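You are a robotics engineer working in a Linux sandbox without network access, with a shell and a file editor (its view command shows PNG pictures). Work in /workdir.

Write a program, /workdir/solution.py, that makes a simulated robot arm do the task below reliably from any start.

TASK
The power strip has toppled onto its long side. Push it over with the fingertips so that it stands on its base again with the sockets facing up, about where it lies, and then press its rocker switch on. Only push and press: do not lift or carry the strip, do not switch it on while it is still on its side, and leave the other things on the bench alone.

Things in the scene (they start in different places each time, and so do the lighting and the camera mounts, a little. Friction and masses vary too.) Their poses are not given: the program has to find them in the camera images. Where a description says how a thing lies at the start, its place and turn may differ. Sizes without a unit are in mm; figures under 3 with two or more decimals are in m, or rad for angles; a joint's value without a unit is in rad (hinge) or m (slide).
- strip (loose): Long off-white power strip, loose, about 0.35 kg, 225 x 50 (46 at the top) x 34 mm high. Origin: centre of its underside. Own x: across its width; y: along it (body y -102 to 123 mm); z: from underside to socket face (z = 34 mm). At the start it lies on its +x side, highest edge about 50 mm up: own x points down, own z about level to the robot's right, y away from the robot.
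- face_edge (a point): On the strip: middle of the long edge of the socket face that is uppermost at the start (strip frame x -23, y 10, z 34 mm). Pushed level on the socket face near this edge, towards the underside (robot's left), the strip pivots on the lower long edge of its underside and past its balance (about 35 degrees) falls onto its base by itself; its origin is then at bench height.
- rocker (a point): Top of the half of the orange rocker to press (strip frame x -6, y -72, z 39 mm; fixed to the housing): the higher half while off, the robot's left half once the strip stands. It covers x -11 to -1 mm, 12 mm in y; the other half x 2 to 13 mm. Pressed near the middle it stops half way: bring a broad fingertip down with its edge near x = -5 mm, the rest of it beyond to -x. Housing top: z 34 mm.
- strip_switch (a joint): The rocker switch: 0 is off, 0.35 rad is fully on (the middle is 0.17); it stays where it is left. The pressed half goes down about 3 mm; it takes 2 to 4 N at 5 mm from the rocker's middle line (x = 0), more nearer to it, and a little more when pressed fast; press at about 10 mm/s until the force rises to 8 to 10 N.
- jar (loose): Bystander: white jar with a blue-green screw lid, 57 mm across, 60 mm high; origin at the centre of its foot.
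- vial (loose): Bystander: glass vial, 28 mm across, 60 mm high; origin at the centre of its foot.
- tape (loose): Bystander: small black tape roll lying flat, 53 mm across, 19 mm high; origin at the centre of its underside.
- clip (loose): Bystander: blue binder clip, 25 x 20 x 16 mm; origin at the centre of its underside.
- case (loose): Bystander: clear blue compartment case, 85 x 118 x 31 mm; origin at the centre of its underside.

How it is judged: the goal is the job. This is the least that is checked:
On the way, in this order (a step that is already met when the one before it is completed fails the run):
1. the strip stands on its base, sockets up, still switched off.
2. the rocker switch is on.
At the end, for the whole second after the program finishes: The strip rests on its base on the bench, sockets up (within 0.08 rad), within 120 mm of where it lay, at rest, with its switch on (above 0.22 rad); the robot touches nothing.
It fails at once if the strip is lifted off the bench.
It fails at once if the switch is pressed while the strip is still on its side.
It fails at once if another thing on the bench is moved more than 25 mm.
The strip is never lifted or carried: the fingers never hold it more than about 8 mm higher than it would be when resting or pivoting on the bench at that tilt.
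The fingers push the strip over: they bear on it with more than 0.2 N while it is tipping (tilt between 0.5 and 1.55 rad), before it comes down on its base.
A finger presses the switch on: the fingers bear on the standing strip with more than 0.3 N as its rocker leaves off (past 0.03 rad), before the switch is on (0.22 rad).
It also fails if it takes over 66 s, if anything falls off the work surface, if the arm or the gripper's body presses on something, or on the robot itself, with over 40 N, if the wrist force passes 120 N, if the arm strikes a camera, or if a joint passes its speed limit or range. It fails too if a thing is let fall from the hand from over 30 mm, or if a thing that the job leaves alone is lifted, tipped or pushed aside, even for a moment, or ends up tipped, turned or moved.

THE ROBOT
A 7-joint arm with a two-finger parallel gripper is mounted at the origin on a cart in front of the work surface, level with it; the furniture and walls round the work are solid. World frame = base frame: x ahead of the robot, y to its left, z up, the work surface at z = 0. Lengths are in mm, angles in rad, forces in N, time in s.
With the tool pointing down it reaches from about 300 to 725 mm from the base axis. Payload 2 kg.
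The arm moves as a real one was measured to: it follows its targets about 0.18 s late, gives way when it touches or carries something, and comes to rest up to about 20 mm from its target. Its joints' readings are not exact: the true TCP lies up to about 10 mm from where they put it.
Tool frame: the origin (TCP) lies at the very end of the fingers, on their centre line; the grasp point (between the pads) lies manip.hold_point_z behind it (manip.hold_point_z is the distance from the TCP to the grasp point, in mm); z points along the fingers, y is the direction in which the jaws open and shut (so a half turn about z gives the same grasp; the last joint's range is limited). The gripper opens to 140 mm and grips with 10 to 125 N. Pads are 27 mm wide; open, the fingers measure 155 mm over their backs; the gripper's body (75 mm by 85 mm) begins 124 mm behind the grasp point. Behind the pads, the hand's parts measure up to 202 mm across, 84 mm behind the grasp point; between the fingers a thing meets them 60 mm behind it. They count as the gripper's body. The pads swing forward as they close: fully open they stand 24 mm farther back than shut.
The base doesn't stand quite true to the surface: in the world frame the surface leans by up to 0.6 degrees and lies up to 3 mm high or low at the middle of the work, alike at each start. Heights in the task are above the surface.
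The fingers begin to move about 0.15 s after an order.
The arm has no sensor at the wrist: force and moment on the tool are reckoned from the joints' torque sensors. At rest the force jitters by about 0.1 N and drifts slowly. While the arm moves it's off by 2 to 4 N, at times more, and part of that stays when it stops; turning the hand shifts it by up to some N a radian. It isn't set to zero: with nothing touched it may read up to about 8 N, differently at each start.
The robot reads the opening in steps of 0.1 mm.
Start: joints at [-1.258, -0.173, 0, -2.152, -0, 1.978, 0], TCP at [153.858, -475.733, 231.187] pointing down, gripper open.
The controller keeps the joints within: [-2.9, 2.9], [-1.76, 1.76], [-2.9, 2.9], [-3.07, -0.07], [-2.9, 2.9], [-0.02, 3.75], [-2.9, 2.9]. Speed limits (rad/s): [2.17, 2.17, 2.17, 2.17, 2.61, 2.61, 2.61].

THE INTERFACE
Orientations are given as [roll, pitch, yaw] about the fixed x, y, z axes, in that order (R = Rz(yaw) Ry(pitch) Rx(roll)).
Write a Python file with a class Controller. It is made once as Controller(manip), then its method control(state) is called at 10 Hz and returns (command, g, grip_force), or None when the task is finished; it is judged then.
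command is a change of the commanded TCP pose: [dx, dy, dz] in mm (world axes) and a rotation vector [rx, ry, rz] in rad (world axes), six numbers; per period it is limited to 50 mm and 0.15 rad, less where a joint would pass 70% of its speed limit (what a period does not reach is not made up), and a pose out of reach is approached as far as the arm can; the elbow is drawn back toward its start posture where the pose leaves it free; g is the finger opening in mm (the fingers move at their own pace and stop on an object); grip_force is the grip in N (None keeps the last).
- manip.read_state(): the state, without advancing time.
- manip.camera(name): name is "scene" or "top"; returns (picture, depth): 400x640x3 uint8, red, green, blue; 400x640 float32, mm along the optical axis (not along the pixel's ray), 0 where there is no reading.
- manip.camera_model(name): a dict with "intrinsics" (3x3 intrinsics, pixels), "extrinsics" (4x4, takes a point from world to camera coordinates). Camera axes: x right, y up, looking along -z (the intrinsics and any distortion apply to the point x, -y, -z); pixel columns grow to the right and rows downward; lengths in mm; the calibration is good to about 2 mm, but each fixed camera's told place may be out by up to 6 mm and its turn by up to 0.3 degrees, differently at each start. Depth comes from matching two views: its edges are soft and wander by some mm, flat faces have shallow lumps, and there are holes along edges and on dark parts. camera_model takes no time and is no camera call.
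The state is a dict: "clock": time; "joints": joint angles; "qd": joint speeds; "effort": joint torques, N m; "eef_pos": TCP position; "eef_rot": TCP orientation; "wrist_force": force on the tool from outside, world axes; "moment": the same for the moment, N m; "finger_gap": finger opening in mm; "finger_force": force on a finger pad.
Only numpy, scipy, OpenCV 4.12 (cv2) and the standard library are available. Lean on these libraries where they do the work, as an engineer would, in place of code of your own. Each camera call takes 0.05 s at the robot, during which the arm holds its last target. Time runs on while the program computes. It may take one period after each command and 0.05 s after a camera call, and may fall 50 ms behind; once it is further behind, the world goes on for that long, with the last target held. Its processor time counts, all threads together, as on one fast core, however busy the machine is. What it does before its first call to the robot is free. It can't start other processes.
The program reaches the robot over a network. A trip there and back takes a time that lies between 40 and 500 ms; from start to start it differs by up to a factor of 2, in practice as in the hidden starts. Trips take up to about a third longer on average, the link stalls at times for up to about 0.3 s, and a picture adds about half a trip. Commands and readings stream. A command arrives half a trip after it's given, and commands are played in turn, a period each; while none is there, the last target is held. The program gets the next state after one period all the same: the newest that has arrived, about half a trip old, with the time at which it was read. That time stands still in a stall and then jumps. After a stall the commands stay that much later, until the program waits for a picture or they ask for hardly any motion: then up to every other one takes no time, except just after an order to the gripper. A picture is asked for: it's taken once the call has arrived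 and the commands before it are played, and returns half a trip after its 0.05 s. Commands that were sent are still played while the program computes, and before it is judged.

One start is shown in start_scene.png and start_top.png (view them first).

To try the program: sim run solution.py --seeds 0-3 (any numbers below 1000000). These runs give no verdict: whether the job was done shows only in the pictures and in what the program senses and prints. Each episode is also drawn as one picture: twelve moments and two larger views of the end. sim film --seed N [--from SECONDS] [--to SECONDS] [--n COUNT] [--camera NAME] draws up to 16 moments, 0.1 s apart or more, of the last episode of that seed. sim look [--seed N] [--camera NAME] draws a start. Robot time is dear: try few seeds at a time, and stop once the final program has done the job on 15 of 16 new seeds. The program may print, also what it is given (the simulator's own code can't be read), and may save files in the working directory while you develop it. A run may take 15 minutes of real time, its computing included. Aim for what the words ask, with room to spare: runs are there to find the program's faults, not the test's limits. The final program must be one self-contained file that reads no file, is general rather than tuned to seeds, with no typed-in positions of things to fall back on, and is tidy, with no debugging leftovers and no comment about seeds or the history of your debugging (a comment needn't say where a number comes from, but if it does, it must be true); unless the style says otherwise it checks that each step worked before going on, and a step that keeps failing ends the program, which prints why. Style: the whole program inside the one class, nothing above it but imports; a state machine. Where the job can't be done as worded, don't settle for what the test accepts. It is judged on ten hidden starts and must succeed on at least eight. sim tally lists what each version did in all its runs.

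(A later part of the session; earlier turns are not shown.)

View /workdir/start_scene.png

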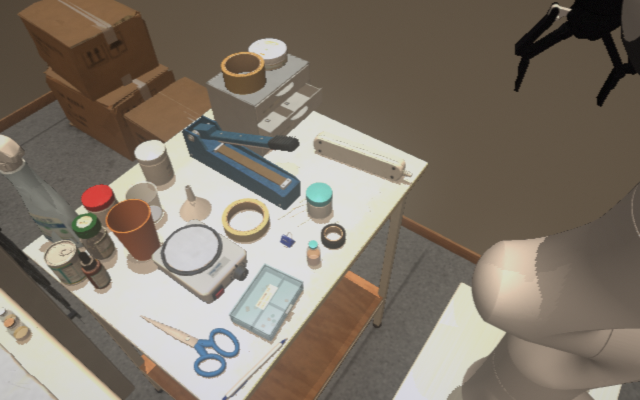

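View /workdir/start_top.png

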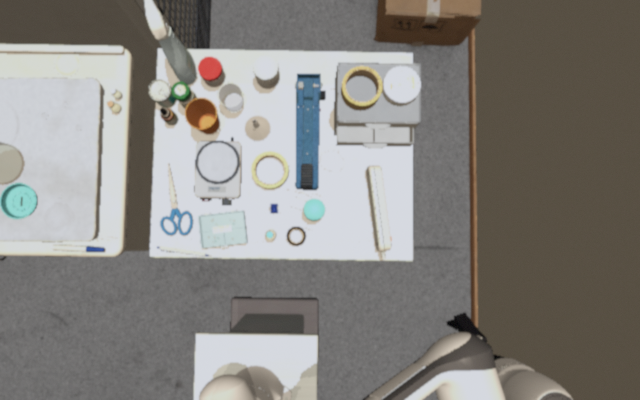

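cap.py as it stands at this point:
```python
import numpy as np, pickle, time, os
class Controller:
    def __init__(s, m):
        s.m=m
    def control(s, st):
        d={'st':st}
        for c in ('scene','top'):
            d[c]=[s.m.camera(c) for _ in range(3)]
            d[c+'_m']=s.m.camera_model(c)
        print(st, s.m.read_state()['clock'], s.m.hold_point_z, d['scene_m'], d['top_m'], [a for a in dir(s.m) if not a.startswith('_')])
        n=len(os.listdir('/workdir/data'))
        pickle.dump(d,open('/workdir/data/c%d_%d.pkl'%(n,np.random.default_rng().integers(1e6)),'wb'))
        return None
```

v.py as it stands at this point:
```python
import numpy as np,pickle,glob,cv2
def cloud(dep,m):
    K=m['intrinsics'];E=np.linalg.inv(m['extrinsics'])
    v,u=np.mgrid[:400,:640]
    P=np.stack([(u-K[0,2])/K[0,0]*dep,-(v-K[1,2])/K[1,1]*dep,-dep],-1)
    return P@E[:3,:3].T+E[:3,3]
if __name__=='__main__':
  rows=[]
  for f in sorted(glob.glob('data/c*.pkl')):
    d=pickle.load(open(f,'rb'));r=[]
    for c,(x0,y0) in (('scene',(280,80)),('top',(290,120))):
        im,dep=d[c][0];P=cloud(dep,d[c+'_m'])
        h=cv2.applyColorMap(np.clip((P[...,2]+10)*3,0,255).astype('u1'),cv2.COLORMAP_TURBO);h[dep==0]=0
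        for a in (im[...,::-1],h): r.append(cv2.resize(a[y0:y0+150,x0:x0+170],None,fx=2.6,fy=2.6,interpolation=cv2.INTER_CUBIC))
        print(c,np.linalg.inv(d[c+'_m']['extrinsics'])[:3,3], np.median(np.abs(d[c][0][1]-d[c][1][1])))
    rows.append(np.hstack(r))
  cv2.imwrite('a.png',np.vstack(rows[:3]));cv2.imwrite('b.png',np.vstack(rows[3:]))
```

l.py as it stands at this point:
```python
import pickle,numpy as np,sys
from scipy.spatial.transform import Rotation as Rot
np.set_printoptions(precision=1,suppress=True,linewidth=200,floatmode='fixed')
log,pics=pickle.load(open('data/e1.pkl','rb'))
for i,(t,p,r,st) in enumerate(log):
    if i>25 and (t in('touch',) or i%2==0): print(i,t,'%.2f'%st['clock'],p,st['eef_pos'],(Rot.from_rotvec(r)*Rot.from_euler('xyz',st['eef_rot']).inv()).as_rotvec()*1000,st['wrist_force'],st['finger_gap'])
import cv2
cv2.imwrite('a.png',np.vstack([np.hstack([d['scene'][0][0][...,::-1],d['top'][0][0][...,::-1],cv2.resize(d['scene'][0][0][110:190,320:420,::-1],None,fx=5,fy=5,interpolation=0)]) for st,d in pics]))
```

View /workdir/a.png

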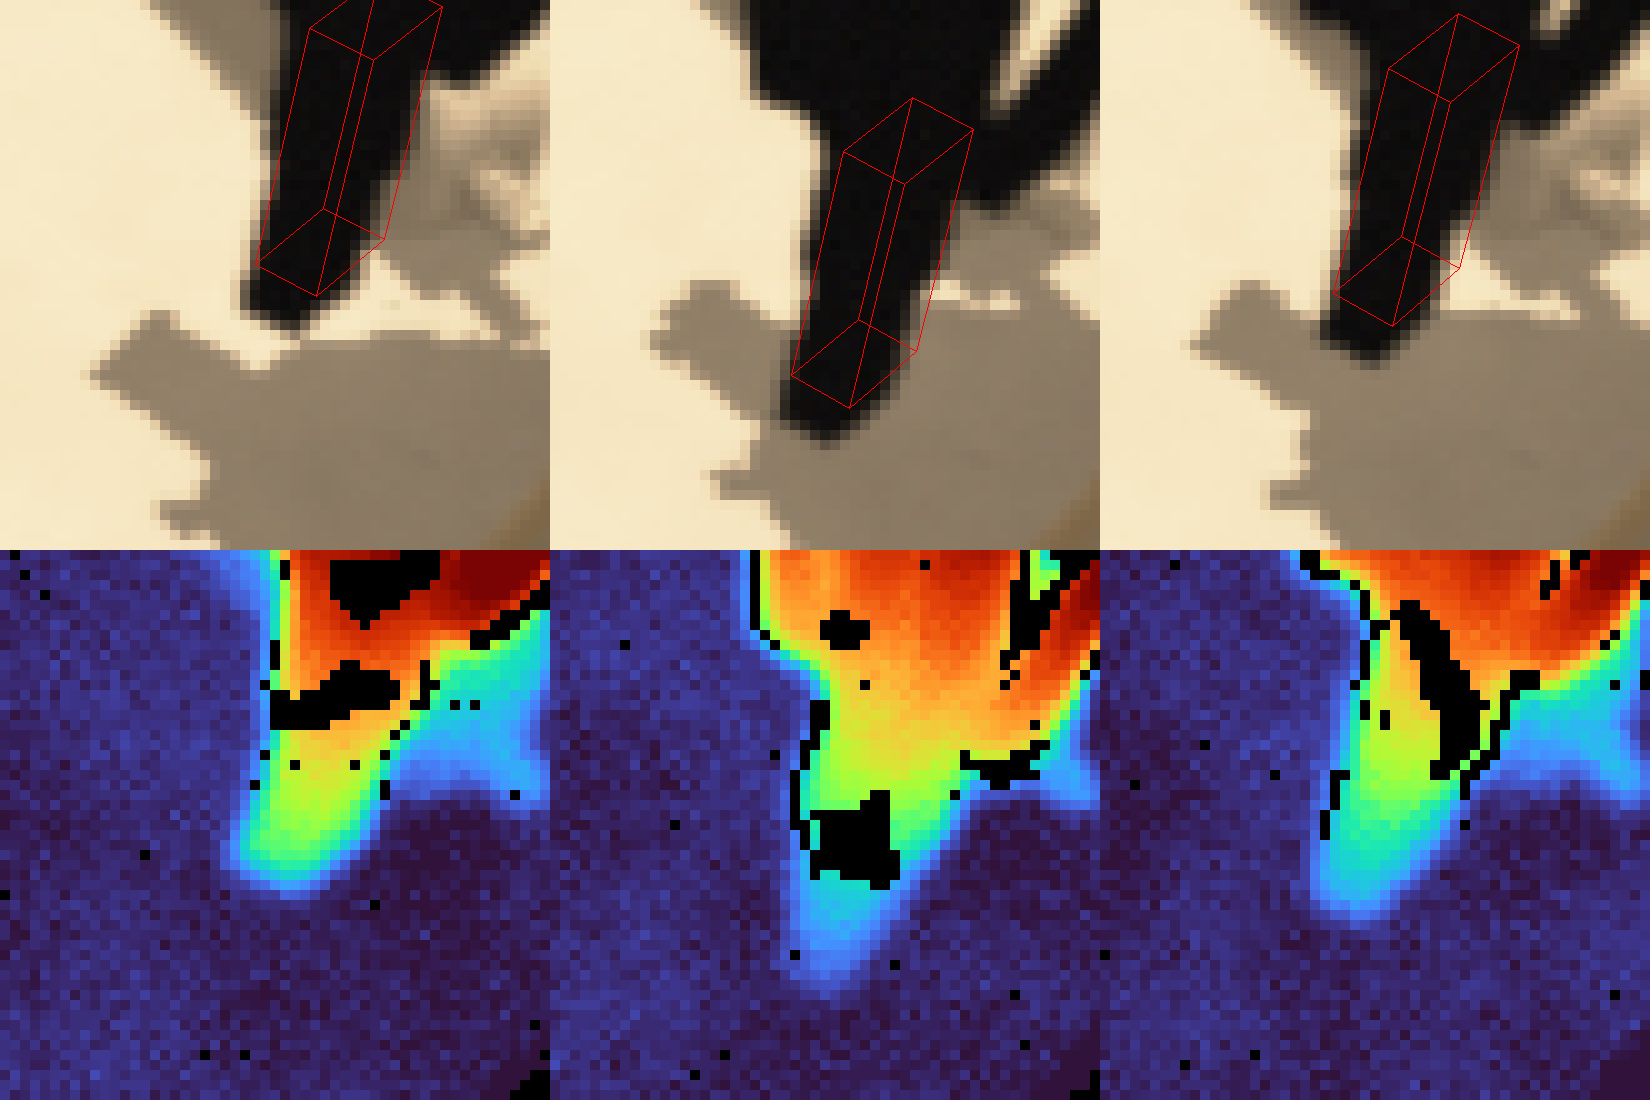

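```bash
cd /workdir; cat > solution.py <<'E'
import itertools

import cv2
import numpy as np
from scipy import ndimage
from scipy.optimize import least_squares
from scipy.spatial.transform import Rotation


class Controller:
    """Tips a toppled power strip back onto its base and presses its rocker on.

    A state machine: each state is a generator that yields one command a period and returns
    the name of the next state. Places are (x, y, height above the bench) as the scene camera
    sees them; one touch of the bench in that camera's view ties the arm to them.
    Lengths are in mm, angles in rad, forces in N.
    """

    PERIOD = 0.1
    UP = np.array([0.0, 0.0, 1.0])
    MAX_TRIES = 3

    # The strip.
    LENGTH, WIDTH, THICKNESS = 225.0, 50.0, 34.0
    ROCKER_ALONG = -82.5            # from the middle of the body
    ROCKER_HEIGHT = 37.5

    # The shut fingers: a box, broad across the strip, leaning to the socket side.
    TIP_HALF = np.array([13.5, 7.5])
    LEAN = 0.15
    GRIP = 40.0

    # Motion.
    TRAVEL_HEIGHT = 85.0
    FAST, MEDIUM, SLOW = 130.0, 50.0, 10.0
    TRIM_GAIN = 0.08
    STIFFNESS = 0.8                 # of the arm, N/mm, measured on the bench
    BUMP_FORCE = 20.0

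    # Height maps cover the space ahead of the arm.
    CELL = 3.0
    MAP_ORIGIN = np.array([250.0, -600.0])
    MAP_SHAPE = (190, 400)

    class Abort(Exception):
        """The job cannot go on."""

    def __init__(self, manip):
        self.manip = manip
        self.models = {name: manip.camera_model(name) for name in ("scene", "top")}
        self.benches = {}
        self.tries = {}
        self.state = None
        self.offset = np.zeros(3)   # place in the scene camera's world minus place by the arm
        self.trim = np.zeros(3)     # added to the path to make up for sag and joint friction
        self.machine = self._run()

    def control(self, state):
        if self.state is None:
            self.path = np.array(state["eef_pos"], float)
            self.sent = self.path.copy()
            self.sent_turn = Rotation.from_euler("xyz", state["eef_rot"])
        self.state = state
        command = next(self.machine, None)
        return None if command is None else (command, 0.0, self.GRIP)

    def _run(self):
        states = {"survey": self._survey, "gauge": self._gauge, "tip": self._tip,
                  "inspect": self._inspect, "press": self._press}
        name = "survey"
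        try:
            while name != "done":
                self.tries[name] = self.tries.get(name, 0) + 1
                if self.tries[name] > self.MAX_TRIES:
                    raise self.Abort(f"step '{name}' keeps failing")
                name = yield from states[name]()
            print("Done: the strip stands on its base and is switched on.")
        except self.Abort as reason:
            print(f"Stopped: {reason}.")

    # ---------------------------------------------------------------- states

    def _survey(self):
        """Find the strip, and a bare patch of bench near it."""
        yield self._command()
        if not self._find_strip() or self.standing:
            print("No strip is seen lying on its side.")
            return "survey"
        self.spot = self._find_bare_spot()
        return "gauge" if self.spot is not None else "survey"

    def _gauge(self):
        """Touch the bench and look at the fingertips to tie the arm to the camera."""
        yield from self._move(self._to_arm(self.spot + self.TRAVEL_HEIGHT * self.UP),
                              self.FAST, turn=self._hand_turn())
        yield from self._move(self._to_arm(self.spot + 30 * self.UP), self.MEDIUM, settle=True)
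        touched = yield from self._descend(55.0, 1.5 * self.SLOW, 4.5)
        yield from self._settle()
        offset = self._sight_tip(0.0) if touched else None
        yield from self._rise()
        if offset is None:
            print("The fingertips were not found on the bench.")
            return "gauge"
        self.offset = offset
        return "tip"

    def _tip(self):
        """Push high on the socket face, rising with it as it pivots so that it does not skid."""
        def leading_edge(behind, height):
            place = self.pivot + behind * self.across + height * self.UP
            return self._to_arm(place) - self._tip_edge(-1)

        start = self.THICKNESS + 28
        yield from self._move(leading_edge(start, self.TRAVEL_HEIGHT), self.FAST,
                              turn=self._hand_turn(), settle=True)
        yield from self._move(leading_edge(start, 30), self.MEDIUM, settle=True)
        yield from self._move(leading_edge(8, 52), 1.5 * self.SLOW, steer=True)
        yield from self._move(leading_edge(-12, 54), 1.5 * self.SLOW, settle=True)
        yield from self._move(leading_edge(start, self.TRAVEL_HEIGHT + 20), self.FAST)
        return "inspect"

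    def _inspect(self):
        yield from self._settle()
        if not self._find_strip():
            print("The strip is not seen.")
            return "inspect"
        if not self.standing:
            print("The strip is still on its side.")
            return "tip"
        self.rocker = self._find_rocker()
        return "press" if self.rocker is not None else "inspect"

    def _press(self):
        def lower_edge(height):
            place = self.rocker - 6 * self.across + (height - self.ROCKER_HEIGHT) * self.UP
            return self._to_arm(place) - self._tip_edge(1)

        yield from self._move(lower_edge(self.TRAVEL_HEIGHT), self.FAST, turn=self._hand_turn())
        yield from self._move(lower_edge(65), self.MEDIUM, settle=True)
        self.trim += self.path - self.state["eef_pos"]
        yield from self._descend(45.0, self.SLOW, 5.0)
        yield from self._settle()
        for _ in range(3):
            short = 9.0 - self._load()
            if short < 1.0:
                break
            yield from self._move(self.path - min(short, 5) / self.STIFFNESS * self.UP, self.SLOW, settle=True)
        edge = self._to_place(self.state["eef_pos"] + self._tip_edge(1))
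        print("pressed", self._load(), edge[2], (edge - self.rocker) @ self.across, (edge - self.rocker) @ self.along,
              self._sight_tip(edge[2]), self.offset)
        yield from self._rise()
        yield from self._move(self.path + 50 * self.across + 20 * self.UP, self.FAST, settle=True)
        print(self._find_strip(), self.standing, self._find_rocker() - self.rocker)
        return "done"

    # ---------------------------------------------------------------- motion

    def _command(self, turn=None):
        """The change that takes the commanded pose to the path plus trim."""
        shift = self.path + self.trim - self.sent
        self.sent = self.sent + shift
        twist = np.zeros(3) if turn is None else turn
        self.sent_turn = Rotation.from_rotvec(twist) * self.sent_turn
        return np.r_[shift, twist]

    def _steer(self, direction):
        """Trim out the arm's error across a straight path."""
        error = self.path - self.state["eef_pos"]
        self.trim += self.TRIM_GAIN * (error - (error @ direction) * direction)

    def _move(self, goal, speed, turn=None, steer=False, settle=False):
        span = goal - self.path
        twist = np.zeros(3) if turn is None else (turn * self.sent_turn.inv()).as_rotvec()
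        seconds = max(np.linalg.norm(span) / speed, np.linalg.norm(twist) / 0.6)
        steps = int(seconds / self.PERIOD) + 1
        for _ in range(steps):
            self.path = self.path + span / steps
            if steer:
                self._steer(span / np.linalg.norm(span))
            yield self._command(twist / steps)
        if settle:
            yield from self._settle()

    def _settle(self):
        """Wait until the commands have been played and the arm is still."""
        start = self.state["clock"]
        while True:
            yield self._command()
            waited = self.state["clock"] - start
            if waited > 2.0 or (waited > 0.7 and np.abs(self.state["qd"]).max() < 0.006):
                return

    def _descend(self, depth, speed, force):
        """Go straight down until the fingers bear on something; False if they meet nothing."""
        self.free_force = self.state["wrist_force"][2]
        for _ in range(int(depth / (speed * self.PERIOD))):
            if self._load() > force:
                return True
            self.path = self.path - speed * self.PERIOD * self.UP
            self._steer(self.UP)
            yield self._command()
        return False

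    def _rise(self):
        goal = self._to_place(self.path)
        goal[2] = self.TRAVEL_HEIGHT
        yield from self._move(self._to_arm(goal), 1.5 * self.MEDIUM)

    def _load(self):
        return self.state["wrist_force"][2] - self.free_force

    # ---------------------------------------------------------------- geometry

    def _hand_turn(self):
        """Jaws along the strip, tool x across it, the hand leaning to the socket side."""
        down = Rotation.from_matrix(np.column_stack([self.across, -self.along, -self.UP]))
        return Rotation.from_rotvec(self.LEAN * self.along) * down

    def _tip_edge(self, side):
        """From the TCP to the tip's edge on the socket side (1) or the other side (-1)."""
        return self._hand_turn().apply([side * self.TIP_HALF[0], 0.0, 0.0])

    def _lift(self, points, camera="scene"):
        """The bench's own z under the points, as an upward vector."""
        bench = self.benches[camera]
        return (points[..., :2] @ bench[:2] + bench[2])[..., None] * self.UP

    def _to_arm(self, place):
        return place + self._lift(place) - self.offset

    def _to_place(self, point):
        return point + self.offset - self._lift(point + self.offset)

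    def _project(self, points):
        """Pixels in the scene picture of points in that camera's world."""
        model = self.models["scene"]
        local = points @ model["extrinsics"][:3, :3].T + model["extrinsics"][:3, 3]
        pixels = (local * [1, -1, -1]) @ model["intrinsics"].T
        return pixels[..., :2] / pixels[..., 2:]

    # ---------------------------------------------------------------- perception

    def _scan(self, camera):
        """A picture, and the places that its depth image shows."""
        picture, depth = self.manip.camera(camera)
        model = self.models[camera]
        rows, cols = np.nonzero(depth)
        rays = np.c_[cols, rows, np.ones(len(rows))] @ np.linalg.inv(model["intrinsics"]).T
        local = rays * cv2.medianBlur(depth, 3)[rows, cols, None] * [1, -1, -1]
        points = (local - model["extrinsics"][:3, 3]) @ model["extrinsics"][:3, :3]
        cells = (points[:, :2] - self.MAP_ORIGIN) / self.CELL
        points = points[((cells > 0) & (cells < np.subtract(self.MAP_SHAPE, 1))).all(axis=1)
                        & (points[:, 2] > -30) & (points[:, 2] < 300)]
        if camera not in self.benches:
            self.benches[camera] = self._fit_bench(points)
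        return picture, points - self._lift(points, camera)

    @staticmethod
    def _fit_bench(points):
        """Coefficients of the plane z = a x + b y + c."""
        low = points[points[:, 2] < 25][::5]
        design = np.c_[low[:, :2], np.ones(len(low))]
        plane = np.array([0.0, 0.0, np.median(low[:, 2])])
        for band in (12, 8, 6, 6):
            near = np.abs(low[:, 2] - design @ plane) < band
            plane = np.linalg.lstsq(design[near], low[near, 2], rcond=None)[0]
        return plane

    def _height_map(self, places):
        """The greatest height in each cell; -inf where nothing is seen."""
        heights = np.full(self.MAP_SHAPE, -np.inf, np.float32)
        cells = np.rint((places[:, :2] - self.MAP_ORIGIN) / self.CELL).astype(int)
        np.maximum.at(heights, tuple(cells.T), places[:, 2].astype(np.float32))
        return np.where(np.isinf(heights), ndimage.maximum_filter(heights, 3), heights)

    def _match_bar(self, heights, width, height):
        """Score, middle and heading of the best strip-long bar of this section in a height map."""
        level = (np.abs(heights - height) < 8).astype(np.float32)
        x, y = np.mgrid[-45:46, -45:46] * self.CELL
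        best = (-1.0, None, None)
        for heading in np.arange(-1.1, 1.1, 0.07):
            beyond = np.maximum(np.abs(x * np.cos(heading) + y * np.sin(heading)) - self.LENGTH / 2,
                                np.abs(y * np.cos(heading) - x * np.sin(heading)) - width / 2)
            core, rim = beyond < -3, (beyond > 5) & (beyond < 15)
            score = cv2.filter2D(level, -1, core / core.sum() - rim / rim.sum(),
                                 borderType=cv2.BORDER_CONSTANT)
            if score.max() > best[0]:
                cell = np.unravel_index(score.argmax(), score.shape)
                best = (score.max(), self.MAP_ORIGIN + self.CELL * np.array(cell), heading)
        return best

    def _find_strip(self):
        """Update the strip's pose, and its pivot edge if it is on its side; False if unseen."""
        _, places = self._scan("top")
        self.top_map = self._height_map(places)
        sections = [(self.THICKNESS, self.WIDTH - 2), (self.WIDTH, self.THICKNESS)]
        matches = [self._match_bar(self.top_map, *section) for section in sections]
        self.standing = bool(matches[1][0] > matches[0][0])
        (score, middle, heading), (width, height) = matches[self.standing], sections[self.standing]
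        if score < 0.5:
            return False
        face = places[np.abs(places[:, 2] - height) < 8, :2]
        along = np.array([np.cos(heading), np.sin(heading)])
        for _ in range(2):
            local = (face - middle) @ np.array([along, [along[1], -along[0]]]).T
            inside = face[(np.abs(local) < [self.LENGTH / 2 + 6, width / 2 + 6]).all(axis=1)]
            middle = inside.mean(axis=0)
            axis = np.linalg.eigh(np.cov(inside.T))[1][:, 1]
            along = axis * np.sign(axis @ along)
        self.middle, self.along = np.r_[middle, 0.0], np.r_[along, 0.0]
        self.across = np.cross(self.along, self.UP)

        self.picture, places = self._scan("scene")
        self.scene_map = self._height_map(places)
        if self.standing:
            return True
        local = (places - self.middle) @ np.array([self.across, self.along, self.UP]).T
        wall = local[(np.abs(local - [-width / 2, 0, 26]) < [22, 80, 10]).all(axis=1), 0]
        if len(wall) < 50:
            return False
        self.pivot = self.middle + np.median(wall) * self.across
        return True

    def _find_bare_spot(self):
        """The patch of bare bench nearest the rocker with room for the hand, or None."""
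        bare = (np.abs(self.scene_map) < 8) & (self.top_map < 12)
        bare = ndimage.median_filter(bare, 3)
        tall = ndimage.binary_opening(self.top_map > 70, np.ones((3, 3)))
        room = np.minimum(ndimage.distance_transform_edt(bare) * self.CELL,
                          ndimage.distance_transform_edt(~tall) * self.CELL - 65)
        if room.max() < 28:
            print("There is no bare bench to touch.")
            return None
        spots = self.MAP_ORIGIN + self.CELL * np.argwhere(room >= min(room.max(), 40))
        near = (self.middle + self.ROCKER_ALONG * self.along)[:2]
        return np.r_[spots[np.linalg.norm(spots - near, axis=1).argmin()], 0.0]

    def _find_rocker(self):
        """The middle of the rocker's top, from the orange patch in the scene picture, or None."""
        guess = self.middle + self.ROCKER_ALONG * self.along + self.ROCKER_HEIGHT * self.UP
        corner = np.rint(self._project(guess + self._lift(guess))).astype(int) - 16
        patch = self.picture[corner[1]:corner[1] + 33, corner[0]:corner[0] + 33].astype(float)
        white = np.median(patch.reshape(-1, 3), axis=0)
        orange = patch[..., 0] / white[0] - patch[..., 2] / white[2]
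        if orange.max() < 0.25:
            print("The rocker is not seen.")
            return None
        weight = np.clip(orange / orange.max() - 0.25, 0, 0.4)
        labels, _ = ndimage.label(weight)
        pixel = corner + ndimage.center_of_mass(weight, labels, labels.flat[orange.argmax()])[::-1]

        def miss(xy):
            place = np.r_[xy, self.ROCKER_HEIGHT]
            return self._project(place + self._lift(place)) - pixel

        return np.r_[least_squares(miss, guess[:2]).x, self.ROCKER_HEIGHT]

    def _sight_tip(self, height):
        """The arm-to-camera offset that puts the fingertips, whose lowest edge is at this
        height, on their dark outline in a scene picture; None if they are not made out."""
        zoom, half, search = 6, 12, 14
        picture, _ = self.manip.camera("scene")
        turn = Rotation.from_euler("xyz", self.state["eef_rot"])
        box = np.array(list(itertools.product((-1, 1), (-1, 1), (0, -60)))) * np.r_[self.TIP_HALF, 1]
        box = self.state["eef_pos"] + turn.apply(box)
        outline = self._project(box + self.offset)
        tip = outline[::2].mean(axis=0)

        corner = np.rint(tip).astype(int) - half
        template = np.zeros((2 * half * zoom,) * 2, np.uint8)
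        hull = cv2.convexHull(np.rint(((outline - corner + 0.5) * zoom - 0.5) * 16).astype(np.int32))
        cv2.fillConvexPoly(template, hull, 255, cv2.LINE_8, 4)
        template = cv2.GaussianBlur(template.astype(np.float32), None, 0.6 * zoom)

        left, top = corner - search
        size = 2 * (half + search)
        grey = picture[top:top + size, left:left + size].mean(axis=2).astype(np.float32)
        black = np.percentile(grey, 3)
        behind = np.maximum(ndimage.maximum_filter(grey, 5), black + 40)
        dark = cv2.resize((behind - grey) / (behind - black), None, fx=zoom, fy=zoom,
                          interpolation=cv2.INTER_CUBIC)
        fit = cv2.matchTemplate(dark.astype(np.float32), template, cv2.TM_CCOEFF_NORMED)
        _, quality, _, peak = cv2.minMaxLoc(fit)
        if quality < 0.75:
            return None
        seen = tip + np.array(peak) / zoom - search

        def miss(offset):
            moved = box + offset
            lowest = (moved - self._lift(moved))[:, 2].min()
            return np.r_[self._project(moved[::2]).mean(axis=0) - seen, lowest - height]

        return least_squares(miss, self.offset + 0.1).x
E
cat > mkdev.py <<'E'
src=open('solution.py').read().replace('class Controller:','class Base:')
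src+='''

import pickle, os
class Tap:
    def __init__(s,m,o): s.m=m; s.o=o; s.pics=[]
    def camera(s,n):
        r=s.m.camera(n); s.pics.append((n,s.o.tag,s.o.state,r,s.o.offset.copy())); return r
    def camera_model(s,n): return s.m.camera_model(n)
    def read_state(s): return s.m.read_state()
class Controller(Base):
    def __init__(s,m):
        s.tag='';s.log=[];s.snap=[]
        super().__init__(Tap(m,s))
    def control(s,st):
        r=super().control(st)
        g=s.machine;t=[]
        while g is not None and getattr(g,'gi_frame',None): t.append(g.__name__); g=g.gi_yieldfrom
        s.tag='/'.join(t[1:])
        s.log.append((s.tag,st,s.path.copy(),s.trim.copy()))
        if r is None:
            keep={k:v for k,v in s.__dict__.items() if isinstance(v,(np.ndarray,dict,float,bool))}
            key='%.0f'%abs(s.models['scene']['extrinsics'][0,3]*100)
            print('key',key,'spot',getattr(s,'spot',None),'offset',s.offset.round(1),s.tries)
            pickle.dump((s.log,s.manip.pics,keep,s.snap),open('/workdir/data/r%s.pkl'%key,'wb'))
        return r
    def _find_strip(s):
        r=super()._find_strip()
        if r:
            s.snap.append((s.standing,s.middle,s.along,getattr(s,'pivot',None)))
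            print('strip t=%.1f'%s.state['clock'],s.standing,s.middle.round(1),'%.3f'%np.arctan2(s.along[1],s.along[0]),'pivot %.1f'%((s.pivot-s.middle)@s.across))
        return r
'''
open('dev.py','w').write(src)
E
cat > off.py <<'E'
import pickle,glob,numpy as np,time
from solution import Controller
class M:
    def __init__(s,d): s.d=d
    def camera(s,n): return s.d[n][0]
    def camera_model(s,n): return s.d[n+'_m']
for f in sorted(glob.glob('data/c*.pkl')):
    d=pickle.load(open(f,'rb'));c=Controller(M(d));t=time.process_time()
    print(c._find_strip(),c.standing,c.middle.round(),c.along.round(2),(c.pivot-c.middle)@c.across,c._find_bare_spot(),time.process_time()-t,[c._match_bar(c.top_map,*s)[0] for s in((34,48),(50,34))])
    if 'c1' in f:
        for st,p in pickle.load(open('data/e1.pkl','rb'))[1]:
            d['scene']=[p['scene'][0]];c.state=st;print(c._sight_tip(st['eef_pos'][2]-3.7))
E
python3 off.py
```

```text
True False [ 513. -246.    0.] [ 0.98 -0.2   0.  ] -23.087493322639506 [ 385. -279.    0.] 0.6596863839999999 [np.float32(0.9238653), np.float32(0.51715577)]
True False [ 493. -336.    0.] [ 0.94 -0.33  0.  ] -12.6202128768181 [ 436. -255.    0.] 0.6160910150000001 [np.float32(0.9456681), np.float32(0.33085066)]
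[ 0.25752742  5.22177195 -7.07961481]
[ 0.13237369  4.98142346 -7.10556818]
[-0.1761165   5.9741198  -7.45532951]
True False [ 478. -336.    0.] [ 0.87 -0.5   0.  ] -14.15841483593496 [ 436. -243.    0.] 0.6089179539999998 [np.float32(0.94903016), np.float32(0.30534244)]
True False [ 495. -342.    0.] [ 0.84 -0.55  0.  ] -11.056849754763897 [ 466. -255.    0.] 0.6267774200000007 [np.float32(0.8928047), np.float32(0.3229689)]
True False [ 518. -331.    0.] [ 0.98 -0.2   0.  ] -15.888114580616216 [ 445. -255.    0.] 0.6057154420000002 [np.float32(0.8960469), np.float32(0.34215805)]
True False [ 499. -205.    0.] [ 0.99 -0.13  0.  ] -15.919929187038647 [ 391. -273.    0.] 0.5951091590000006 [np.float32(0.9101287), np.float32(0.35494152)]
```

```bash
cd /workdir; python3 mkdev.py; sim run dev.py --seeds 1; sim run dev.py --seeds 5
```

```text
seed 1: stopped at 37.52 s: the program stopped with an error, or used up its computing time (37.52 s, 0.53 s of it while the program computed)
  peaks (forces smoothed over 0.04 s; joint_speed as a share of its limit): {'wrist_N': 8.35, 'joint_speed': 0.19}
  printed:
    numpy/_core/fromnumeric.py:3860: RuntimeWarning: Mean of empty slice.
      return _methods._mean(a, axis=axis, dtype=dtype,
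    numpy/_core/_methods.py:136: RuntimeWarning: invalid value encountered in divide
      ret = um.true_divide(
    Traceback (most recent call last):
      File "/workdir/dev.py", line 408, in control
        r=super().control(st)
      File "/workdir/dev.py", line 64, in control
        command = next(self.machine, None)
      File "/workdir/dev.py", line 76, in _run
        name = yield from states[name]()
               ^^^^^^^^^^^^^^^^^^^^^^^^^
      File "/workdir/dev.py", line 153, in _press
        print(self._find_strip(), self.standing, self._find_rocker() - self.rocker)
                                                 ~~~~~~~~~~~~~~~~~^^
      File "/workdir/dev.py", line 345, in _find_rocker
        if orange.max() < 0.25:
           ~~~~~~~~~~^^
    ValueError: zero-size array to reduction operation maximum which has no identity
    strip t=0.1 False [ 488.2 -334.7    0. ] -0.348 pivot -13.5
    strip t=24.1 True [ 504.  -291.8    0. ] -0.375 pivot 32.1
    pressed 8.705310780340431 35.06029917711192 -8.39503492171501 0.601715135630041 [ 0.14279502  5.77037892 -7.6344864 ] [-0.07973613  6.69644924 -7.75928874]
seed 1 drawn, picture: /workdir/pics/film_8_1.png
1 run
seed 5: ran (26.42 s, 0.69 s of it while the program computed)
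  peaks (forces smoothed over 0.04 s; joint_speed as a share of its limit): {'wrist_N': 6.58, 'joint_speed': 0.18}
  printed:
    strip t=0.1 False [ 498.3 -204.     0. ] -0.114 pivot -15.6
    The strip is not seen.
    The strip is not seen.
    The strip is not seen.
    Stopped: step 'inspect' keeps failing.
    key 30508 spot [ 388. -273.    0.] offset [ 1.2  5.2 -1.7] {'survey': 1, 'gauge': 1, 'tip': 1, 'inspect': 4}
seed 5 drawn, picture: /workdir/pics/film_9_5.png
1 run
```

View /workdir/pics/film_8_1.png

View /workdir/pics/film_9_5.png

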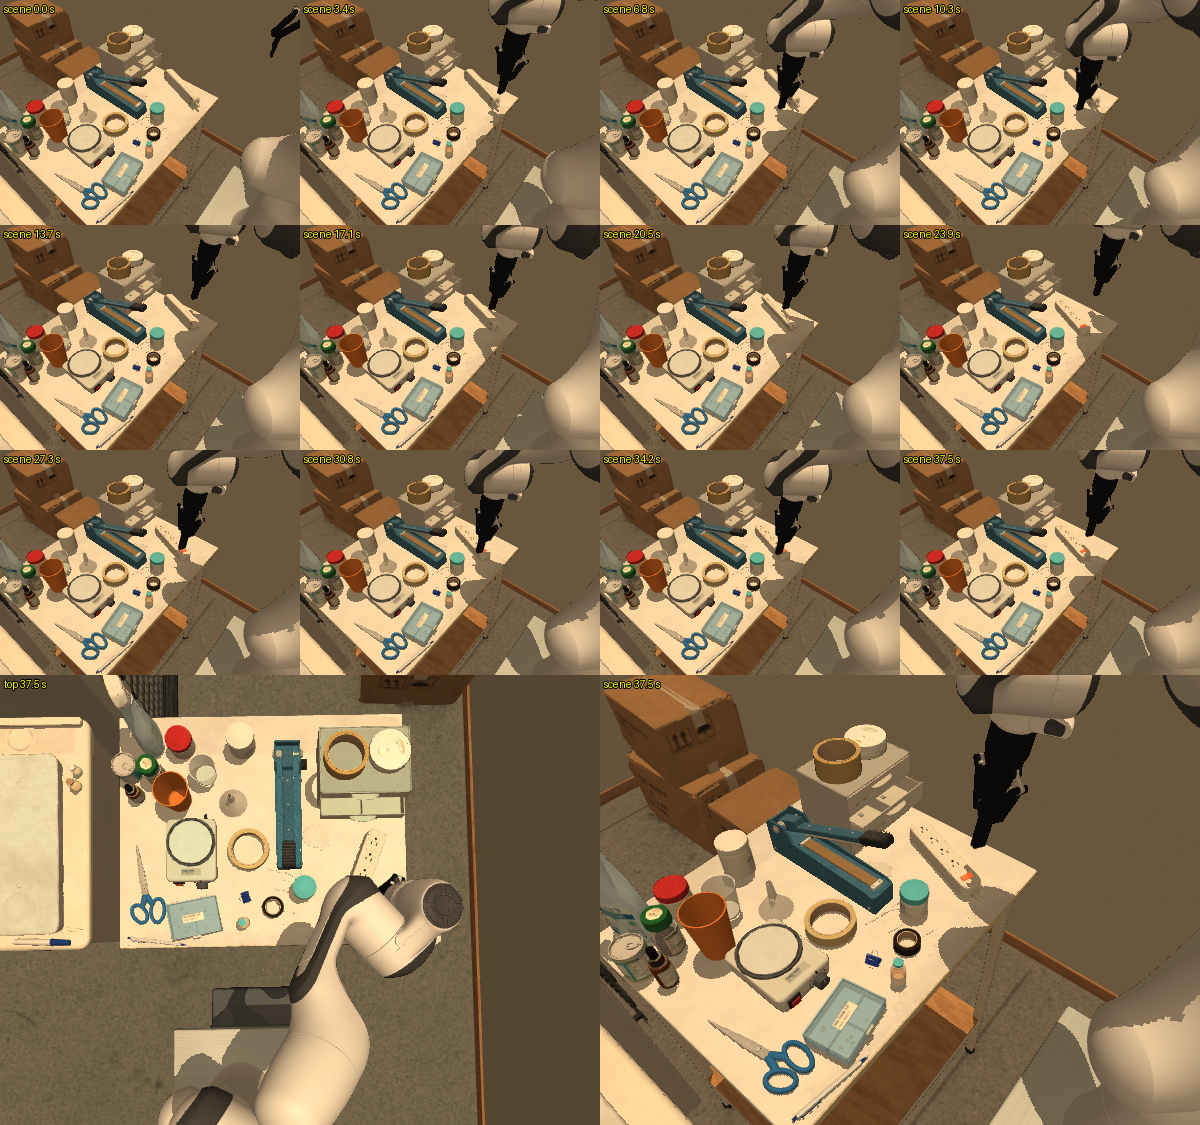

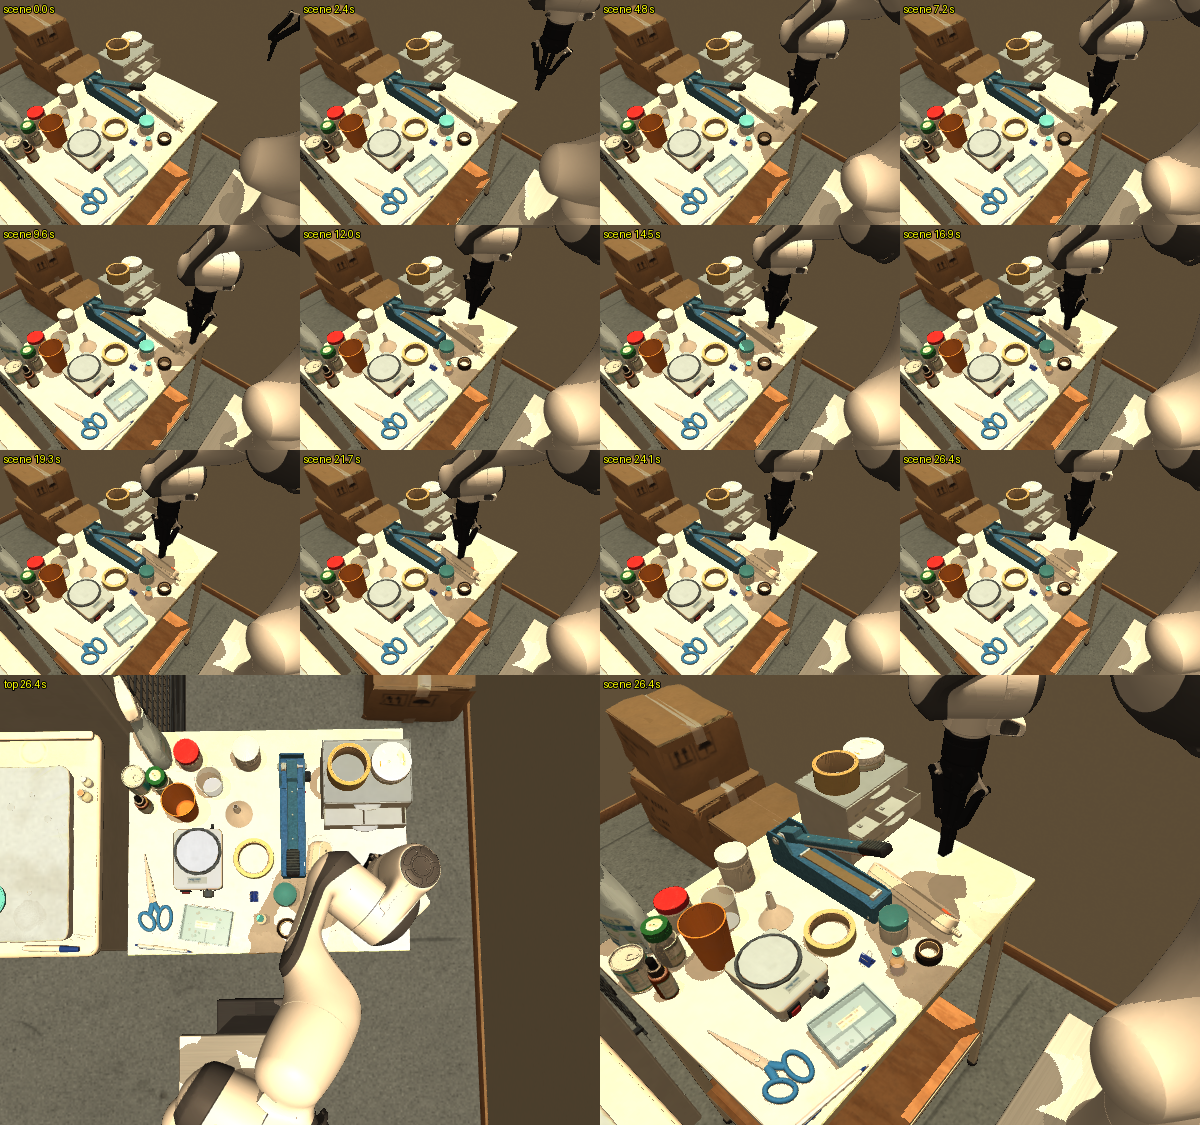

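```bash
cd /workdir; cat > l3.py <<'E'
import pickle,numpy as np,cv2,sys
from solution import Controller
np.set_printoptions(precision=1,suppress=True,linewidth=200,floatmode='fixed')
log,pics,keep,snap=pickle.load(open('data/r%s.pkl'%sys.argv[1],'rb'))
c=Controller.__new__(Controller);c.__dict__.update(keep)
_,c.middle,c.along,c.pivot=snap[0];c.across=np.cross(c.along,c.UP)
B=np.array([c.across,c.along,c.UP])
for tag,st,p,tr in log[::2]:
    if tag.startswith('_tip'): print(tag,'%.1f'%st['clock'],B@(c._to_place(p+c._tip_edge(-1))-c.pivot),B@(c._to_place(st['eef_pos']+c._tip_edge(-1))-c.pivot),B@tr,B@st['wrist_force'])
E
python3 l3.py 30508; python3 - <<'E'
import pickle,cv2,numpy as np
log,pics,keep,snap=pickle.load(open('/workdir/data/r30508.pkl','rb'))
print([p[:2] for p in pics])
cv2.imwrite('/workdir/a.png',cv2.resize(pics[0][3][0][110:280,280:420,::-1],None,fx=6,fy=6,interpolation=cv2.INTER_CUBIC))
E
sim film --seed 5 --from 17.5 --to 21 --n 8
```

View /workdir/a.png

```text
_tip/_move 10.9 [ 76.0 -88.6  85.3] [ 81.4 -94.0  59.0] [-0.8  5.2  0.0] [ 3.3  1.5 -0.4]
_tip/_move 11.1 [ 72.0 -63.3  85.2] [ 80.9 -92.9  72.9] [-0.8  5.2  0.0] [ 3.2  1.1 -2.1]
_tip/_move 11.3 [ 68.0 -38.0  85.1] [ 77.6 -77.8  83.3] [-0.8  5.2  0.0] [ 3.6  1.7 -1.6]
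_tip/_move 11.5 [ 64.0 -12.7  85.0] [ 71.2 -55.3  86.9] [-0.8  5.2  0.0] [ 2.5  0.6 -1.2]
_tip/_move/_settle 11.7 [62.0  0.0 85.0] [ 65.7 -29.8  85.7] [-0.8  5.2  0.0] [ 3.2 -0.1 -0.2]
_tip/_move/_settle 11.9 [62.0  0.0 85.0] [61.8 -5.1 84.3] [-0.8  5.2  0.0] [ 2.5  2.6 -1.0]
_tip/_move/_settle 12.1 [62.0  0.0 85.0] [61.0  5.1 81.5] [-0.8  5.2  0.0] [ 3.5  2.5 -0.8]
_tip/_move/_settle 12.3 [62.0  0.0 85.0] [61.2  5.7 81.1] [-0.8  5.2  0.0] [ 3.5  1.5 -0.7]
_tip/_move 12.5 [62.0  0.0 75.0] [61.2  5.9 81.4] [-0.8  5.2  0.0] [ 3.1  1.6 -0.9]
_tip/_move 12.7 [62.0  0.0 65.0] [61.0  5.4 80.1] [-0.8  5.2  0.0] [ 3.1  1.3 -0.4]
_tip/_move 12.9 [62.0  0.0 55.0] [59.3  2.5 72.7] [-0.8  5.2  0.0] [3.0 2.4 0.1]
_tip/_move 13.1 [62.0  0.0 45.0] [57.6 -0.7 63.3] [-0.8  5.2  0.0] [ 4.2  1.6 -1.2]
_tip/_move 13.3 [62.0  0.0 35.0] [58.3 -0.3 53.7] [-0.8  5.2  0.0] [ 3.8  3.4 -0.5]
_tip/_move/_settle 13.5 [62.0  0.0 30.0] [59.1  0.7 43.5] [-0.8  5.2  0.0] [ 3.0  1.2 -1.4]
_tip/_move/_settle 13.7 [62.0  0.0 30.0] [59.4  1.5 34.3] [-0.8  5.2  0.0] [ 3.8  1.8 -0.9]
_tip/_move/_settle 13.9 [62.0  0.0 30.0] [59.1  1.3 29.8] [-0.8  5.2  0.0] [ 3.3  2.9 -0.1]
_tip/_move/_settle 14.1 [62.0  0.0 30.0] [59.2  1.4 29.8] [-0.8  5.2  0.0] [3.5 2.7 0.5]
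_tip/_move 14.3 [60.6  0.0 30.6] [59.2  1.4 29.8] [-0.8  5.1  0.1] [3.4 2.8 0.3]
_tip/_move 14.5 [57.8  0.0 31.7] [59.1  1.4 29.8] [-0.7  4.8  0.3] [3.5 2.5 0.3]
_tip/_move 14.7 [55.1  0.0 32.8] [57.8  1.9 29.8] [-0.6  4.6  0.5] [3.9 2.0 0.1]
_tip/_move 14.9 [52.3  0.0 33.9] [55.8  2.8 29.8] [-0.5  4.2  0.8] [4.1 1.4 1.2]
_tip/_move 15.1 [49.5  0.0 35.1] [53.8  3.5 29.8] [-0.3  3.6  1.3] [4.2 0.4 0.8]
_tip/_move 15.3 [46.8  0.0 36.2] [52.7  4.0 29.8] [-0.1  3.0  1.8] [3.3 0.0 0.5]
_tip/_move 15.5 [44.0  0.0 37.3] [50.5  5.3 30.9] [0.1 2.2 2.4] [ 3.7  1.0 -0.4]
_tip/_move 15.7 [41.2  0.0 38.5] [48.8  5.5 32.4] [0.3 1.3 2.8] [ 3.8  1.2 -0.7]
_tip/_move 15.9 [38.5  0.0 39.6] [46.5  4.8 34.1] [0.4 0.5 3.1] [ 3.1  0.5 -0.5]
_tip/_move 16.1 [35.7  0.0 40.7] [44.1  4.0 35.6] [ 0.5 -0.2  3.4] [ 3.6  1.2 -0.7]
_tip/_move 16.3 [32.9  0.0 41.8] [41.7  3.1 37.1] [ 0.6 -0.7  3.6] [ 3.9  2.3 -1.1]
_tip/_move 16.5 [30.2  0.0 43.0] [39.2  2.4 38.4] [ 0.7 -1.1  3.7] [ 4.7  3.1 -0.6]
_tip/_move 16.7 [27.4  0.0 44.1] [36.6  1.8 39.7] [ 0.7 -1.4  3.8] [ 3.1  2.4 -0.4]
_tip/_move 16.9 [24.6  0.0 45.2] [34.2  1.5 41.1] [ 0.7 -1.7  3.8] [4.3 1.4 0.9]
_tip/_move 17.1 [21.8  0.0 46.4] [32.2  1.4 42.2] [ 0.7 -1.9  3.8] [5.0 1.1 0.6]
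_tip/_move 17.3 [19.1  0.0 47.5] [30.1  1.4 43.6] [ 0.7 -2.2  3.8] [ 3.8  1.8 -1.0]
_tip/_move 17.5 [16.3  0.0 48.6] [28.4  1.4 44.7] [ 0.7 -2.4  3.7] [ 4.6  1.9 -1.5]
_tip/_move 17.7 [13.5  0.0 49.7] [26.2  1.5 46.1] [ 0.6 -2.6  3.5] [ 4.8  1.9 -1.2]
_tip/_move 17.9 [10.8  0.0 50.9] [23.6  1.5 47.7] [ 0.5 -2.9  3.2] [ 4.7  2.7 -1.6]
_tip/_move 18.1 [ 8.0  0.0 52.0] [20.8  1.5 49.1] [ 0.3 -3.1  2.9] [ 5.4  2.5 -1.0]
_tip/_move 18.3 [ 5.1  0.0 52.3] [17.9  1.5 50.4] [ 0.3 -3.1  2.9] [4.8 2.1 0.0]
_tip/_move 18.5 [ 2.3  0.0 52.6] [15.0  1.5 51.5] [ 0.3 -3.1  2.9] [4.6 2.7 0.2]
_tip/_move 18.7 [-0.6  0.0 52.9] [11.8  1.3 52.2] [ 0.3 -3.1  2.9] [4.3 2.0 0.8]
_tip/_move 18.9 [-3.4  0.0 53.1] [ 8.5  0.3 52.0] [ 0.3 -3.1  2.9] [4.2 2.4 1.3]
_tip/_move 19.1 [-6.3  0.0 53.4] [ 4.8 -0.9 51.3] [ 0.3 -3.1  2.9] [4.1 1.6 0.2]
_tip/_move 19.3 [-9.1  0.0 53.7] [ 1.0 -2.2 50.5] [ 0.3 -3.1  2.9] [3.5 1.8 0.2]
_tip/_move 19.5 [-12.0  -0.0  54.0] [-1.7 -2.5 50.7] [ 0.3 -3.1  2.9] [4.5 3.0 0.2]
_tip/_move/_settle 19.7 [-12.0  -0.0  54.0] [-3.8 -2.5 51.4] [ 0.3 -3.1  2.9] [4.6 3.6 1.2]
_tip/_move/_settle 19.9 [-12.0  -0.0  54.0] [-4.7 -2.5 52.2] [ 0.3 -3.1  2.9] [5.3 3.1 0.9]
_tip/_move/_settle 20.1 [-12.0  -0.0  54.0] [-4.9 -2.6 52.5] [ 0.3 -3.1  2.9] [5.2 2.9 0.7]
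_tip/_move/_settle 20.3 [-12.0  -0.0  54.0] [-4.9 -2.6 52.4] [ 0.3 -3.1  2.9] [5.1 2.9 0.8]
_tip/_move/_settle 20.5 [-12.0  -0.0  54.0] [-4.8 -2.6 52.4] [ 0.3 -3.1  2.9] [5.1 3.0 0.8]
_tip/_move/_settle 20.7 [-12.0  -0.0  54.0] [-4.8 -2.6 52.5] [ 0.3 -3.1  2.9] [5.2 3.0 0.9]
_tip/_move/_settle 20.9 [-12.0  -0.0  54.0] [-4.8 -2.6 52.5] [ 0.3 -3.1  2.9] [5.2 3.0 0.9]
_tip/_move/_settle 21.1 [-12.0  -0.0  54.0] [-4.8 -2.6 52.5] [ 0.3 -3.1  2.9] [5.3 3.2 1.0]
_tip/_move/_settle 21.3 [-12.0  -0.0  54.0] [-4.8 -2.6 52.5] [ 0.3 -3.1  2.9] [5.3 3.3 1.1]
_tip/_move/_settle 21.5 [-12.0  -0.0  54.0] [-4.8 -2.6 52.5] [ 0.3 -3.1  2.9] [5.2 3.3 1.0]
_tip/_move 21.7 [ 9.1 -0.0 68.6] [-4.8 -2.6 52.5] [ 0.3 -3.1  2.9] [5.2 3.4 1.1]
_tip/_move 21.9 [30.3 -0.0 83.1] [-2.1 -2.7 53.7] [ 0.3 -3.1  2.9] [ 2.1  2.7 -0.5]
_tip/_move 22.1 [51.4 -0.0 97.7] [15.3 -1.3 63.7] [ 0.3 -3.1  2.9] [ 0.9  0.5 -1.6]
[('top', '_survey'), ('scene', '_survey'), ('scene', '_gauge/_settle'), ('top', '_inspect/_settle'), ('scene', '_inspect/_settle'), ('top', '_inspect/_settle'), ('top', '_inspect/_settle'), ('scene', '_inspect/_settle')]
picture: /workdir/pics/part_0_5.png
```

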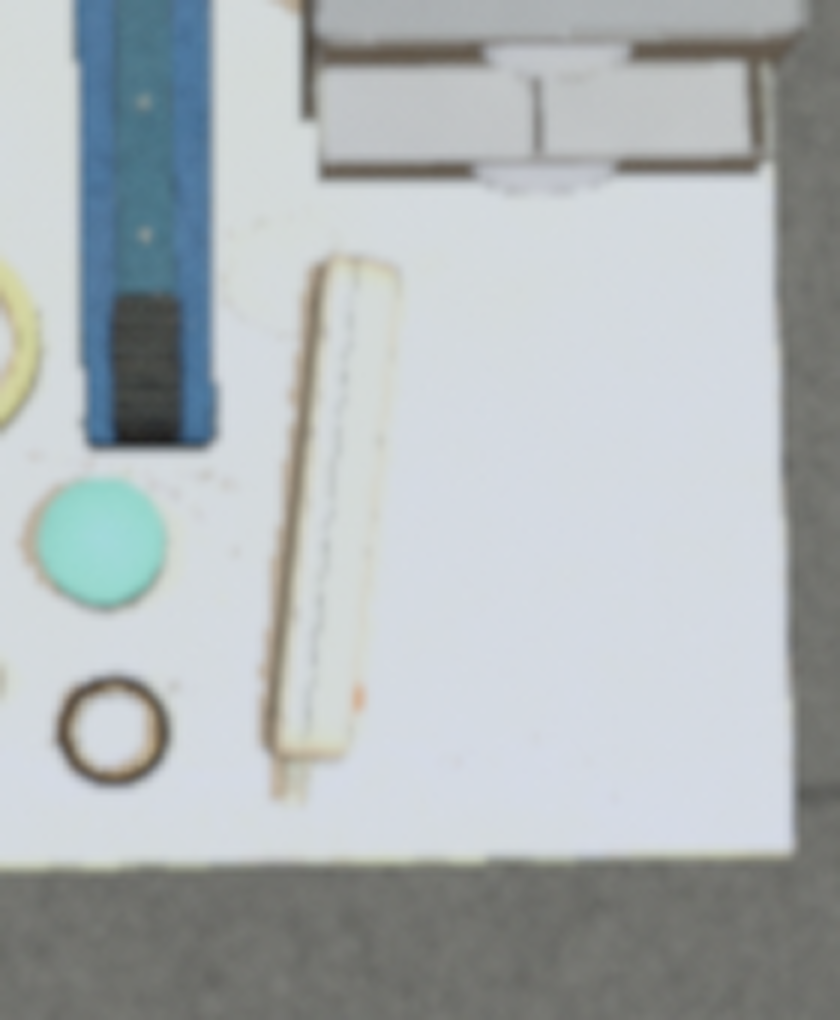

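View /workdir/pics/part_0_5.png

```bash
cd /workdir; python3 - <<'E'
import pickle,cv2,numpy as np
log,pics,keep,snap=pickle.load(open('/workdir/data/r30508.pkl','rb'))
cv2.imwrite('/workdir/b.png',np.hstack([cv2.resize(pics[i][3][0][120:250,250:400,::-1],None,fx=6,fy=6,interpolation=cv2.INTER_CUBIC) for i in (1,4)]))
E
sim look --help; for s in 10 11 12 13 14 15 16 17 18 19 20 21 22 23 24 25; do sim look --seed $s --camera top; done
```

View /workdir/b.png

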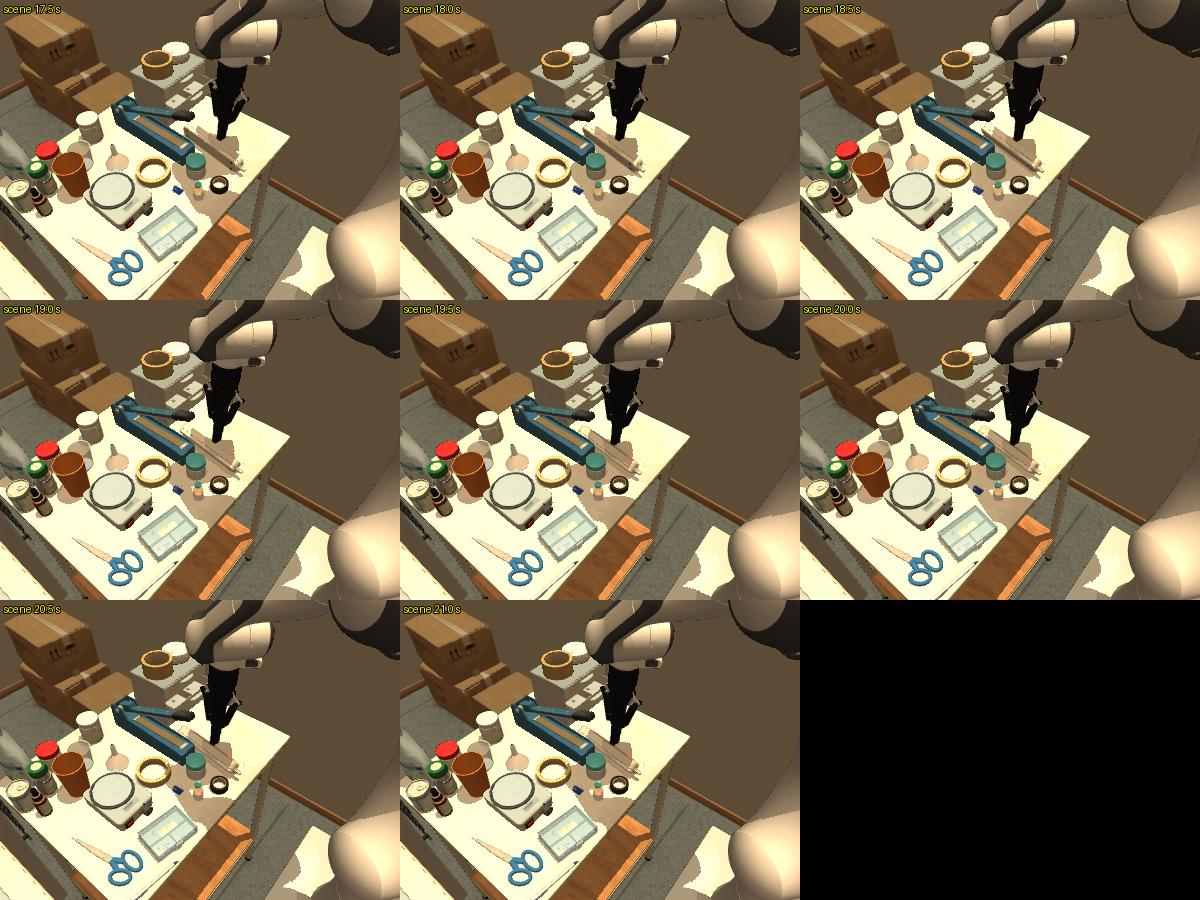

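```text
usage: sim look [-h] [--seed SEED] [--camera CAMERA]

options:
  -h, --help       show this help message and exit
  --seed SEED
  --camera CAMERA
picture: /workdir/pics/look_1.png
picture: /workdir/pics/look_2.png
picture: /workdir/pics/look_3.png
picture: /workdir/pics/look_4.png
picture: /workdir/pics/look_5.png
picture: /workdir/pics/look_6.png
picture: /workdir/pics/look_7.png
picture: /workdir/pics/look_8.png
picture: /workdir/pics/look_9.png
picture: /workdir/pics/look_10.png
picture: /workdir/pics/look_11.png
picture: /workdir/pics/look_12.png
picture: /workdir/pics/look_13.png
picture: /workdir/pics/look_14.png
picture: /workdir/pics/look_15.png
picture: /workdir/pics/look_16.png
```

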